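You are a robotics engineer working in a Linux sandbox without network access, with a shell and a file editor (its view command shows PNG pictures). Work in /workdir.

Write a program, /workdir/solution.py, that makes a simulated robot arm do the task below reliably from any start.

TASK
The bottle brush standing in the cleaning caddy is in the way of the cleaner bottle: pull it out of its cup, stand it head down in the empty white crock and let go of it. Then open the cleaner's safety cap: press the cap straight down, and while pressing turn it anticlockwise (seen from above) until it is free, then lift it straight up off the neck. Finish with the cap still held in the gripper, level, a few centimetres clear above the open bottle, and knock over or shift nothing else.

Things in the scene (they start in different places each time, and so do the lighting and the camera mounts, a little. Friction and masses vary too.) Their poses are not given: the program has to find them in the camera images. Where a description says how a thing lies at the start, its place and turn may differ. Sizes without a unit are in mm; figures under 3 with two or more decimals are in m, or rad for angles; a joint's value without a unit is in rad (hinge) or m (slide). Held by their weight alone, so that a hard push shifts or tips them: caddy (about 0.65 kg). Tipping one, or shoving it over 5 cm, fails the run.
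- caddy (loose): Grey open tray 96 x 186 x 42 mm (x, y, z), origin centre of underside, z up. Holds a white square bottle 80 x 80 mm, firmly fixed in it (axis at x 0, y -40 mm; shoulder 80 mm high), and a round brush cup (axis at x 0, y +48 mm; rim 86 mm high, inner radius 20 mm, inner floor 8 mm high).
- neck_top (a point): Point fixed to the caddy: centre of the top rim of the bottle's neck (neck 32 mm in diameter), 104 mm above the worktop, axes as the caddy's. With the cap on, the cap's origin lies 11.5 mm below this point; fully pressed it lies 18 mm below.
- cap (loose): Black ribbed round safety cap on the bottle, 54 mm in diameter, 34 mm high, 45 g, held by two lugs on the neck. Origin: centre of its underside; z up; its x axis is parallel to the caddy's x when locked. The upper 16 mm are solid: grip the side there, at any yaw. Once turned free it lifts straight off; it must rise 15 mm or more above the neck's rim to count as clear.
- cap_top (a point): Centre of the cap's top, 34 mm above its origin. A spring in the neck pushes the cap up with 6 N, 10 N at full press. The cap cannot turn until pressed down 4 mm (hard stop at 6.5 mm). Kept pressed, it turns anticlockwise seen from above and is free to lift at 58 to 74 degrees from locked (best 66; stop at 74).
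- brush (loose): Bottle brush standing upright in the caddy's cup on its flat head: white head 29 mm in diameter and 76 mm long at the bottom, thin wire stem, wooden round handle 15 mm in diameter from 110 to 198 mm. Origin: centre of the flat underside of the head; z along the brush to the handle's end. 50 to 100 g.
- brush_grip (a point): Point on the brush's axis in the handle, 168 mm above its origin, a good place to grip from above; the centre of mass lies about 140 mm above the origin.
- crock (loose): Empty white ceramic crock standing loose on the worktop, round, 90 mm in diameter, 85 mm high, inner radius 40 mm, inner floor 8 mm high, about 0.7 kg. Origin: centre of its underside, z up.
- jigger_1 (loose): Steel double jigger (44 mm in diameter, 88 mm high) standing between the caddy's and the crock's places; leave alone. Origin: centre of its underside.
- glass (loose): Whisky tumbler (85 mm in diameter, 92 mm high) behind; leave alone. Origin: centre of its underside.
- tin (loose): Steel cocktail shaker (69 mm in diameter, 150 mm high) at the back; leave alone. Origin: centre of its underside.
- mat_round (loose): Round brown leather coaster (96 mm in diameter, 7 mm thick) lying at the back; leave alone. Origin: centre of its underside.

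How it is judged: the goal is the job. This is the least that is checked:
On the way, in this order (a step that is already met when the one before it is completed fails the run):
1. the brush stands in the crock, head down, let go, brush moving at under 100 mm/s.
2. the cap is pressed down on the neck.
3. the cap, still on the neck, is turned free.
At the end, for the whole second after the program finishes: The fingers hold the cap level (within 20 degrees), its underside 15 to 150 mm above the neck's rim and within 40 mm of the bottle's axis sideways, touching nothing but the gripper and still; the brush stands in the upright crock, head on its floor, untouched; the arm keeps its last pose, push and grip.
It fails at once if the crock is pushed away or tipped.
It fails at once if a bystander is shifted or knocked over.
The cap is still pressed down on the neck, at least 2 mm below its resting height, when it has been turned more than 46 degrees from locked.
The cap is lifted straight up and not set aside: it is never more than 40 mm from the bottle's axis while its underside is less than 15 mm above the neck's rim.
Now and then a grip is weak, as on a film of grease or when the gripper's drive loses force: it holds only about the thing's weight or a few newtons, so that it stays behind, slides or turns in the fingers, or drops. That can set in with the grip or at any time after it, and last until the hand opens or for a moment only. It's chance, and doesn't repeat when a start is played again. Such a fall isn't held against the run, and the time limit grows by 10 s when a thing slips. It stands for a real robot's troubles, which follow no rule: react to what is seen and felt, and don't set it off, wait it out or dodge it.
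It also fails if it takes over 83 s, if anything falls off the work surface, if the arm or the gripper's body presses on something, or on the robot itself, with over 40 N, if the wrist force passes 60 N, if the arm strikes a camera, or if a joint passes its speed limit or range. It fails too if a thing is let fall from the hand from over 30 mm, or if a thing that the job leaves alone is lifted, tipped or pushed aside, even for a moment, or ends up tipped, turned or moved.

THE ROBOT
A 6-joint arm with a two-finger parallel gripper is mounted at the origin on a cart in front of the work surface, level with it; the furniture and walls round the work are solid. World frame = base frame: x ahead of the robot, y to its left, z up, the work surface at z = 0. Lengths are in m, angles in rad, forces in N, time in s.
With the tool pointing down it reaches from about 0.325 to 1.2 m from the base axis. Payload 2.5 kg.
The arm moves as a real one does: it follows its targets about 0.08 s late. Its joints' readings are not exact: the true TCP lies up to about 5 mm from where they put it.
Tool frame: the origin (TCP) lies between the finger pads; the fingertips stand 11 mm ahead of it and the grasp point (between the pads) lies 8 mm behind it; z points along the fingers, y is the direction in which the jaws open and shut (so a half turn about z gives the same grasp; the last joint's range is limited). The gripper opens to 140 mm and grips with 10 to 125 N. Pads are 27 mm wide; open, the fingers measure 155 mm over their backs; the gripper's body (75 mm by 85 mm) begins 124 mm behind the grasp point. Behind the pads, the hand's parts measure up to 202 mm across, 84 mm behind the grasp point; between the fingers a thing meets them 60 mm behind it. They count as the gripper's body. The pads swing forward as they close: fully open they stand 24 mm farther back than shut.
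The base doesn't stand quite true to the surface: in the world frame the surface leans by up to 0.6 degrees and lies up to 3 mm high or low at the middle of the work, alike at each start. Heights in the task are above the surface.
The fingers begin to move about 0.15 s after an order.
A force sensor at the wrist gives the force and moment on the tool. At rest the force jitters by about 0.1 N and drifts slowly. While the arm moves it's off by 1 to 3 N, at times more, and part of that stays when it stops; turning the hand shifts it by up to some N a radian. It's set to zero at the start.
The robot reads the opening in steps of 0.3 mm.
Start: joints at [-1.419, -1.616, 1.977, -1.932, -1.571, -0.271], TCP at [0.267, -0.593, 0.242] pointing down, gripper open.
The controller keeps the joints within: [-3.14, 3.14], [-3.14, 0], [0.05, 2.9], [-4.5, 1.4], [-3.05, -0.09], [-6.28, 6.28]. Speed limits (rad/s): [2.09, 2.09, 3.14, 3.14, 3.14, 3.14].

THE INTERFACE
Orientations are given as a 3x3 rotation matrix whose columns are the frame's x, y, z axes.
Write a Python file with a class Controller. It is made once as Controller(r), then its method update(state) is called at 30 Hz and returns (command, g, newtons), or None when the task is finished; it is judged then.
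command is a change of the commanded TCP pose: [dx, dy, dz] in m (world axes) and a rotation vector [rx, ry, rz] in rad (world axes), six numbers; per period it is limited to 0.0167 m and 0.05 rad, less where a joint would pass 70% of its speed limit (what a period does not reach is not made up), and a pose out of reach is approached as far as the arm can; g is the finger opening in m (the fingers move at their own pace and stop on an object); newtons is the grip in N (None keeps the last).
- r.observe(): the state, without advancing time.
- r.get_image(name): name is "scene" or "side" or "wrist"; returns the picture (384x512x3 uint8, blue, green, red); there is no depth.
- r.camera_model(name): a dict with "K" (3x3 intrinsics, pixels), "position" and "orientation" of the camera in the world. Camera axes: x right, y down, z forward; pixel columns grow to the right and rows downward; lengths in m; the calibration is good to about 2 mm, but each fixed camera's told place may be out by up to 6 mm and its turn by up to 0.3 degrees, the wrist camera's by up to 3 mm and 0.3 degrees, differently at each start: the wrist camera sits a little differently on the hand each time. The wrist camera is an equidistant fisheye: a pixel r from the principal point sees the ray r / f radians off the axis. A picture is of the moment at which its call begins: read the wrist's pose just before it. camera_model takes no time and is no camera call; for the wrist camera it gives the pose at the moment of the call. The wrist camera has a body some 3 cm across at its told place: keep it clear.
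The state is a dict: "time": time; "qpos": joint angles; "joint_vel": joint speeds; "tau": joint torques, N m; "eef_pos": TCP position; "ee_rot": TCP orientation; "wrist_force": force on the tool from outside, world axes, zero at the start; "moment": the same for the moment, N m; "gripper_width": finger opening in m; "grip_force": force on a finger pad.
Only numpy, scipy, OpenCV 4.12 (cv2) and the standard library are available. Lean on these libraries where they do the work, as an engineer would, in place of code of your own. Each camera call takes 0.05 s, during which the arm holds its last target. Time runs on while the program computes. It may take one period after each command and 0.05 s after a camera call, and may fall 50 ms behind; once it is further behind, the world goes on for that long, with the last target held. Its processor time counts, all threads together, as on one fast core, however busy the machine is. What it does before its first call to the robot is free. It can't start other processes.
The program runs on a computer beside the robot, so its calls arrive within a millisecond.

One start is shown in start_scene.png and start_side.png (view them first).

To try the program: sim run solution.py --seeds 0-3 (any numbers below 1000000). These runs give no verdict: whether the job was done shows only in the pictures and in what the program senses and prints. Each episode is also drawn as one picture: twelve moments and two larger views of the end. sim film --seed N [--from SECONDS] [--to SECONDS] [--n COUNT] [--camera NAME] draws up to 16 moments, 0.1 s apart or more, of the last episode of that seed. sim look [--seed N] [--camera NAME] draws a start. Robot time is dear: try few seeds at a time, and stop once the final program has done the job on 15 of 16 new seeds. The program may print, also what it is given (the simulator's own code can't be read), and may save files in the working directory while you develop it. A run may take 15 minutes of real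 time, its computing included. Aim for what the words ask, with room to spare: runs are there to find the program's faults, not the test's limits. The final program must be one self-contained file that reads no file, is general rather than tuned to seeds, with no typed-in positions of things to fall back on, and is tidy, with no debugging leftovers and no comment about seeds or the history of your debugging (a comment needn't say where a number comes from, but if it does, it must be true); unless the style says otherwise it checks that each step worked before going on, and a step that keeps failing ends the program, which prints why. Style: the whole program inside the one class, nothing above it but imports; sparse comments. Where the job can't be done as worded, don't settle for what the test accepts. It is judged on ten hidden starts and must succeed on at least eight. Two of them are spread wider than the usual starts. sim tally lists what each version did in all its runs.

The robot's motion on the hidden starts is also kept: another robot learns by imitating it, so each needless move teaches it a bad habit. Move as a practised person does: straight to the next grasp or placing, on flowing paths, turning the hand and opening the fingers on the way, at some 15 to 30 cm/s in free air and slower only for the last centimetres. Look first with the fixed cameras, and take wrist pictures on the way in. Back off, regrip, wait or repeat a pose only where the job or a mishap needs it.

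View /workdir/start_scene.png

View /workdir/start_side.png

```bash
cd /workdir; ls -la; sim --help; nproc; python3 -c "import cv2,scipy,numpy,sys;print(sys.version,cv2.__version__,scipy.__version__,numpy.__version__)"
```

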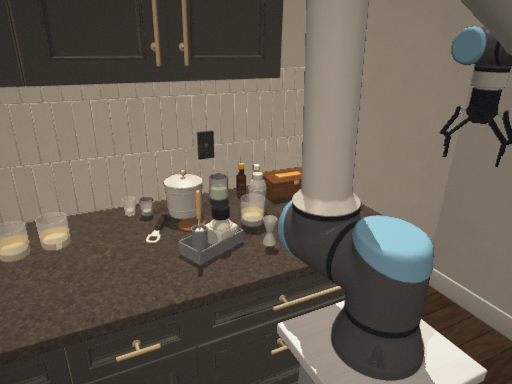

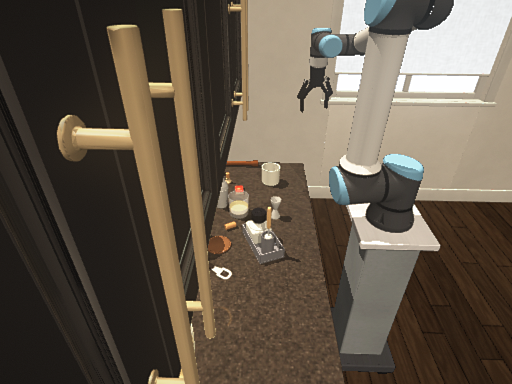

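```text
total 540
drwxr-xr-x  3 agent agent   4096 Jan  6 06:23 .
drwxr-xr-x 23 root  root    4096 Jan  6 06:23 ..
drwxr-xr-x  2 agent agent   4096 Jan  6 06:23 pics
-rw-r--r--  1 agent agent 272690 Jan  1  1970 start_scene.png
-rw-r--r--  1 agent agent 265229 Jan  1  1970 start_side.png
usage: sim [-h] {run,look,film,tally} ...

positional arguments:
  {run,look,film,tally}

options:
  -h, --help            show this help message and exit
4
3.13.15 (main, Aug  5 2026, 12:25:43) [GCC 15.3.0] 4.12.0 1.16.1 2.3.5
```

```bash
cd /workdir; sim run --help; sim look --help; sim film --help; sim tally; ls pics
```

```text
usage: sim run [-h] [--seeds SEEDS] [--film] program

positional arguments:
  program

options:
  -h, --help     show this help message and exit
  --seeds SEEDS
  --film
usage: sim look [-h] [--seed SEED] [--camera CAMERA]

options:
  -h, --help       show this help message and exit
  --seed SEED
  --camera CAMERA
usage: sim film [-h] [--seed SEED] [--from START] [--to STOP] [--n N]
                [--camera CAMERA]

options:
  -h, --help       show this help message and exit
  --seed SEED
  --from START
  --to STOP
  --n N
  --camera CAMERA
no runs yet
```

```bash
cd /workdir; mkdir -p d; cat > probe.py <<'E'
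import numpy as np, cv2, pickle, time, os
class Controller:
    def __init__(s,r):
        s.r=r
        D={}
        D['st']=r.observe()
        for n in ('scene','side','wrist'):
            D[n+'_m']=r.camera_model(n); D[n]=r.get_image(n)
        k=len([f for f in os.listdir('/workdir/d') if f.startswith('p')])
        pickle.dump(D,open('/workdir/d/p%d_%d.pkl'%(k,os.getpid()),'wb'))
        np.set_printoptions(precision=4,suppress=True)
        print(k,os.getpid(),{a:b for a,b in D.items() if a.endswith('_m') or a=='st'})
    def update(s,st): return None
E
sim run probe.py --seeds 0-1; ls d pics; sim look --seed 1 --camera wrist
```

```text
seed 0: ran (1.45 s)
  peaks (forces smoothed over 0.04 s; joint_speed as a share of its limit): {'wrist_N': 0.05, 'joint_speed': 0.0}
  printed:
    1 893 {'st': {'time': 0.0, 'qpos': array([-1.419 , -1.6163,  1.9774, -1.9319, -1.5708, -0.271 ]), 'joint_vel': array([ 0.0012, -0.0008, -0.0027, -0.0011, -0.0023,  0.0002]), 'tau': array([ -0.4495, -40.1915, -44.784 ,  -4.2828,  -0.016 ,   0.0037]), 'eef_pos': array([ 0.2667, -0.5928,  0.2422]), 'ee_rot': array([[ 0.4103, -0.9119, -0.    ],
           [-0.9119, -0.4103,  0.    ],
           [-0.    , -0.    , -1.    ]]), 'wrist_force': array([0., 0., 0.]), 'moment': array([-0.    , -0.0005,  0.0003]), 'grip_force': 0.0, 'gripper_width': 0.139855}, 'scene_m': {'K': array([[378.0971,   0.    , 253.7089],
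           [  0.    , 378.0971, 193.7347],
           [  0.    ,   0.    ,   1.    ]]), 'position': array([-0.4617,  0.5121,  0.593 ]), 'orientation': array([[-0.4538, -0.3291,  0.8281],
           [-0.8904,  0.2038, -0.4069],
           [-0.0349, -0.9221, -0.3855]])}, 'side_m': {'K': array([[327.6686,   0.    , 255.4884],
           [  0.    , 327.6686, 191.5201],
           [  0.    ,   0.    ,   1.    ]]), 'position': array([0.5146, 1.1248, 0.864 ]), 'orientation': array([[-0.9993, -0.0029,  0.0377],
           [-0.033 ,  0.5548, -0.8313],
           [-0.0185, -0.832 , -0.5545]])}, 'wrist_m': {'K': array([[297.3186,   0.    , 255.9506],
           [  0.    , 297.3186, 185.4262],
           [  0.    ,   0.    ,   1.    ]]), 'position': array([ 0.2865, -0.6726,  0.4547]), 'orientation': array([[-0.912 , -0.398 , -0.099 ],
           [-0.4101,  0.8851,  0.2199],
           [ 0.0001,  0.2412, -0.9705]])}}
seed 1: ran (1.45 s)
  peaks (forces smoothed over 0.04 s; joint_speed as a share of its limit): {'wrist_N': 0.05, 'joint_speed': 0.0}
  printed:
    0 894 {'st': {'time': 0.0, 'qpos': array([-1.419 , -1.6163,  1.9774, -1.9319, -1.5708, -0.271 ]), 'joint_vel': array([-0.0006,  0.0005, -0.0023, -0.0001,  0.0027,  0.0024]), 'tau': array([ -0.4475, -40.2036, -44.7795,  -4.2814,  -0.0058,   0.0086]), 'eef_pos': array([ 0.2667, -0.5928,  0.2422]), 'ee_rot': array([[ 0.4103, -0.9119,  0.    ],
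           [-0.9119, -0.4103, -0.    ],
           [ 0.    , -0.    , -1.    ]]), 'wrist_force': array([0., 0., 0.]), 'moment': array([0.0055, 0.0037, 0.0021]), 'grip_force': 0.0, 'gripper_width': 0.139855}, 'scene_m': {'K': array([[378.0971,   0.    , 253.7089],
           [  0.    , 378.0971, 193.7347],
           [  0.    ,   0.    ,   1.    ]]), 'position': array([-0.4456,  0.5305,  0.5959]), 'orientation': array([[-0.4266, -0.3428,  0.837 ],
           [-0.9044,  0.1751, -0.3892],
           [-0.0131, -0.9229, -0.3847]])}, 'side_m': {'K': array([[327.6686,   0.    , 255.4884],
           [  0.    , 327.6686, 191.5201],
           [  0.    ,   0.    ,   1.    ]]), 'position': array([0.532 , 1.1297, 0.8874]), 'orientation': array([[-0.9998,  0.002 ,  0.022 ],
           [-0.0169,  0.5678, -0.823 ],
           [-0.0142, -0.8232, -0.5676]])}, 'wrist_m': {'K': array([[297.3186,   0.    , 255.9506],
           [  0.    , 297.3186, 185.4262],
           [  0.    ,   0.    ,   1.    ]]), 'position': array([ 0.2865, -0.6726,  0.4547]), 'orientation': array([[-0.912 , -0.398 , -0.099 ],
           [-0.4101,  0.8851,  0.2199],
           [ 0.0001,  0.2412, -0.9705]])}}
2 run
d:
p0_894.pkl
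p1_893.pkl

pics:
picture: /workdir/pics/look_1.png
```

```bash
cd /workdir; for s in 2 3 4 5 6 7; do sim look --seed $s; done; ls pics; python3 -c "
import cv2
print(cv2.imread('pics/look_2.png').shape)"
```

View /workdir/pics/look_1.png

```text
picture: /workdir/pics/look_2.png
picture: /workdir/pics/look_3.png
picture: /workdir/pics/look_4.png
picture: /workdir/pics/look_5.png
picture: /workdir/pics/look_6.png
picture: /workdir/pics/look_7.png
look_1.png
look_2.png
look_3.png
look_4.png
look_5.png
look_6.png
look_7.png
(384, 512, 3)
```

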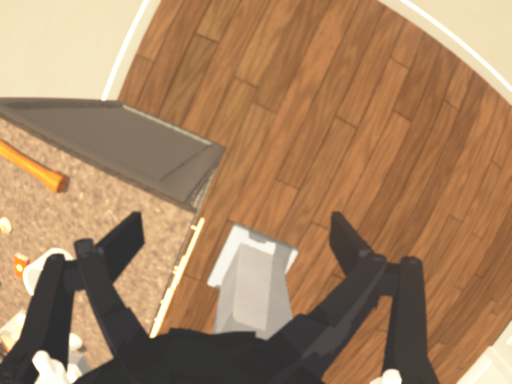

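```bash
cd /workdir; mkdir -p looks; for s in 0 1 2 3 4 5 6 7 8 9 10 11; do for c in scene side; do sim look --seed $s --camera $c >/dev/null; cp pics/look_$s.png looks/${c}_$s.png; done; done; python3 -c "
import cv2,numpy as np
a=[cv2.resize(cv2.imread(f'looks/side_{s}.png')[140:290,190:330],None,fx=3,fy=3,interpolation=cv2.INTER_CUBIC) for s in range(12)]
cv2.imwrite('d/side.png',np.vstack([np.hstack(a[i*4:i*4+4]) for i in range(3)]))
a=[cv2.resize(cv2.imread(f'looks/scene_{s}.png')[150:290,150:350],None,fx=2.4,fy=2.4,interpolation=cv2.INTER_CUBIC) for s in range(12)]
cv2.imwrite('d/scene.png',np.vstack([np.hstack(a[i*4:i*4+4]) for i in range(3)]))
"
```

View /workdir/d/side.png

View /workdir/d/scene.png

```text
cp: cannot stat 'pics/look_0.png': No such file or directory
cp: cannot stat 'pics/look_0.png': No such file or directory
[ WARN:0@0.022] global loadsave.cpp:275 findDecoder imread_('looks/side_0.png'): can't open/read file: check file path/integrity
Traceback (most recent call last):
  File "<string>", line 3, in <module>
    a=[cv2.resize(cv2.imread(f'looks/side_{s}.png')[140:290,190:330],None,fx=3,fy=3,interpolation=cv2.INTER_CUBIC) for s in range(12)]
                  ~~~~~~~~~~~~~~~~~~~~~~~~~~~~~~~~~^^^^^^^^^^^^^^^^^
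TypeError: 'NoneType' object is not subscriptable
```

```text
The path /workdir/d/side.png does not exist. Please provide a valid path.
```

```text
The path /workdir/d/scene.png does not exist. Please provide a valid path.
```

```bash
cd /workdir; sim look --seed 0 --camera side; ls pics; s=12; for c in scene side; do sim look --seed $s --camera $c >/dev/null; cp pics/look_$s.png looks/${c}_$s.png; done; python3 -c "
import cv2,numpy as np
a=[cv2.resize(cv2.imread(f'looks/side_{s}.png')[140:290,190:330],None,fx=3,fy=3,interpolation=cv2.INTER_CUBIC) for s in range(1,13)]
cv2.imwrite('d/side.png',np.vstack([np.hstack(a[i*4:i*4+4]) for i in range(3)]))
a=[cv2.resize(cv2.imread(f'looks/scene_{s}.png')[150:290,150:350],None,fx=2.4,fy=2.4,interpolation=cv2.INTER_CUBIC) for s in range(1,13)]
cv2.imwrite('d/scene.png',np.vstack([np.hstack(a[i*4:i*4+4]) for i in range(3)]))
"
```

View /workdir/d/side.png

View /workdir/d/scene.png

```text
picture: /workdir/pics/look_32.png
look_1.png
look_10.png
look_11.png
look_12.png
look_13.png
look_14.png
look_15.png
look_16.png
look_17.png
look_18.png
look_19.png
look_2.png
look_20.png
look_21.png
look_22.png
look_23.png
look_24.png
look_25.png
look_26.png
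look_27.png
look_28.png
look_29.png
look_3.png
look_30.png
look_31.png
look_32.png
look_4.png
look_5.png
look_6.png
look_7.png
look_8.png
look_9.png
```

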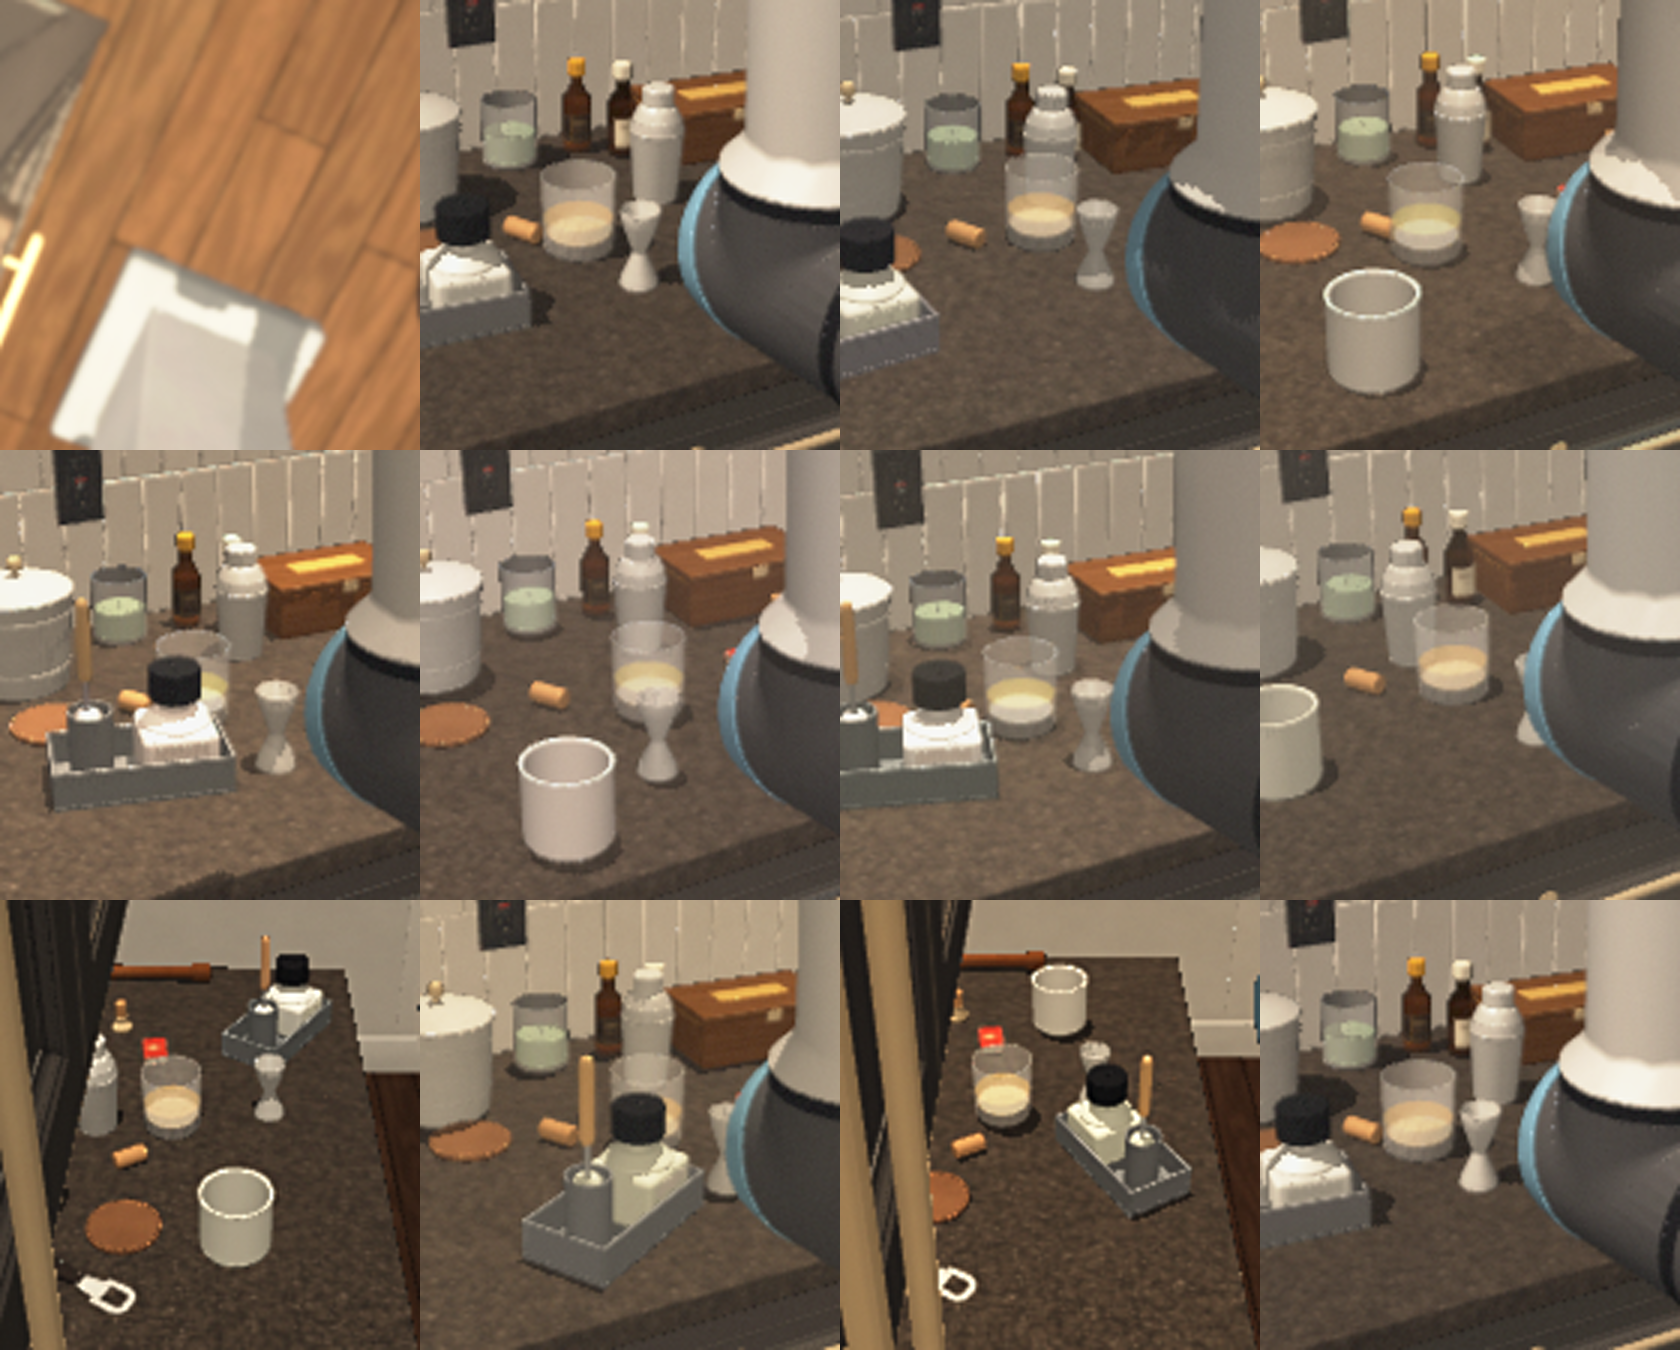

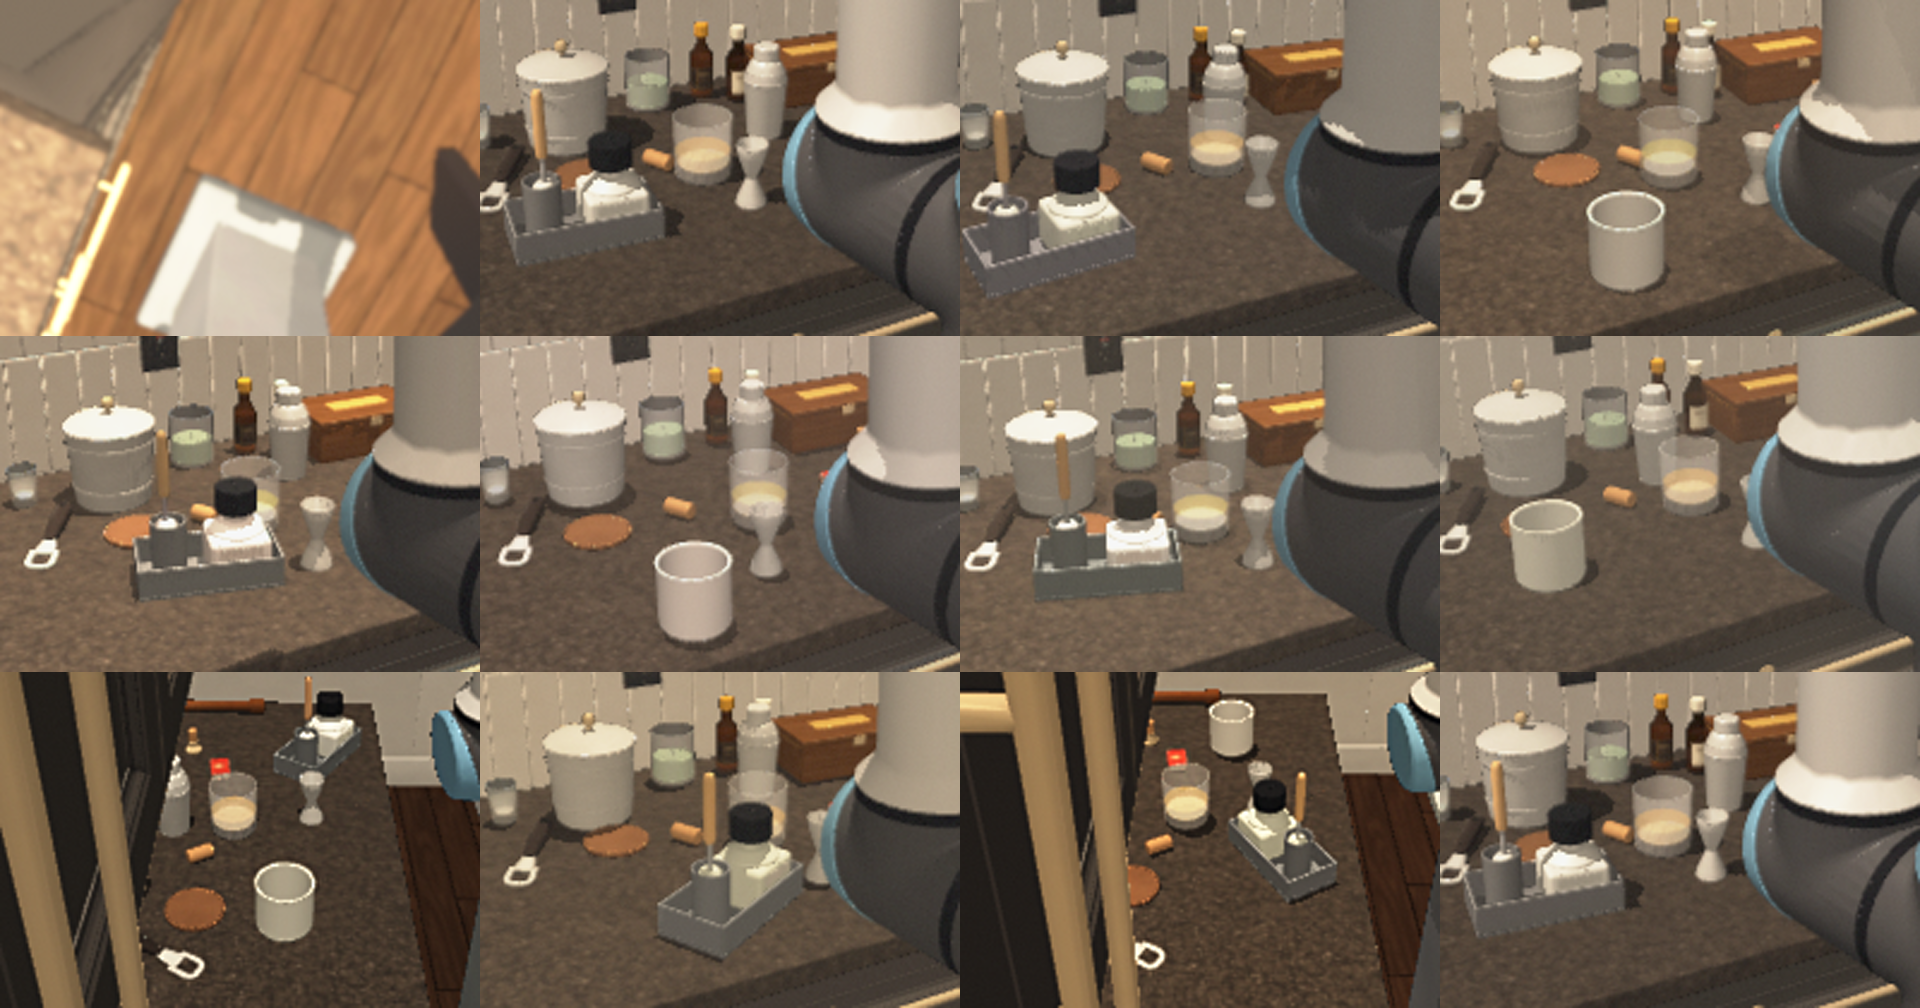

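```bash
cd /workdir; rm -rf looks; sed -i 's/^        print(k.*/        print(k,os.getpid())/' probe.py; sim run probe.py --seeds 2-11 | grep -v peaks; ls d; python3 -c "
import cv2,numpy as np,glob,pickle
D=[pickle.load(open(f,'rb')) for f in sorted(glob.glob('d/p*.pkl'))]
a=[cv2.resize(d['side'][140:290,190:330],None,fx=3,fy=3,interpolation=cv2.INTER_CUBIC) for d in D]
cv2.imwrite('d/side.png',np.vstack([np.hstack(a[i*4:i*4+4]) for i in range(3)]))
"
```

View /workdir/d/side.png

```text
seed 2: ran (1.45 s)
  printed:
    2 1292
seed 3: ran (1.45 s)
  printed:
    3 1294
seed 4: ran (1.45 s)
  printed:
    5 1297
seed 5: ran (1.45 s)
  printed:
    4 1296
seed 6: ran (1.45 s)
  printed:
    6 1325
seed 7: ran (1.45 s)
  printed:
    7 1328
seed 8: ran (1.45 s)
  printed:
    8 1331
seed 9: ran (1.45 s)
  printed:
    9 1334
seed 10: ran (1.45 s)
  printed:
    10 1357
seed 11: ran (1.45 s)
  printed:
    11 1360
10 run
p0_894.pkl
p10_1357.pkl
p11_1360.pkl
p1_893.pkl
p2_1292.pkl
p3_1294.pkl
p4_1296.pkl
p5_1297.pkl
p6_1325.pkl
p7_1328.pkl
p8_1331.pkl
p9_1334.pkl
scene.png
side.png
```

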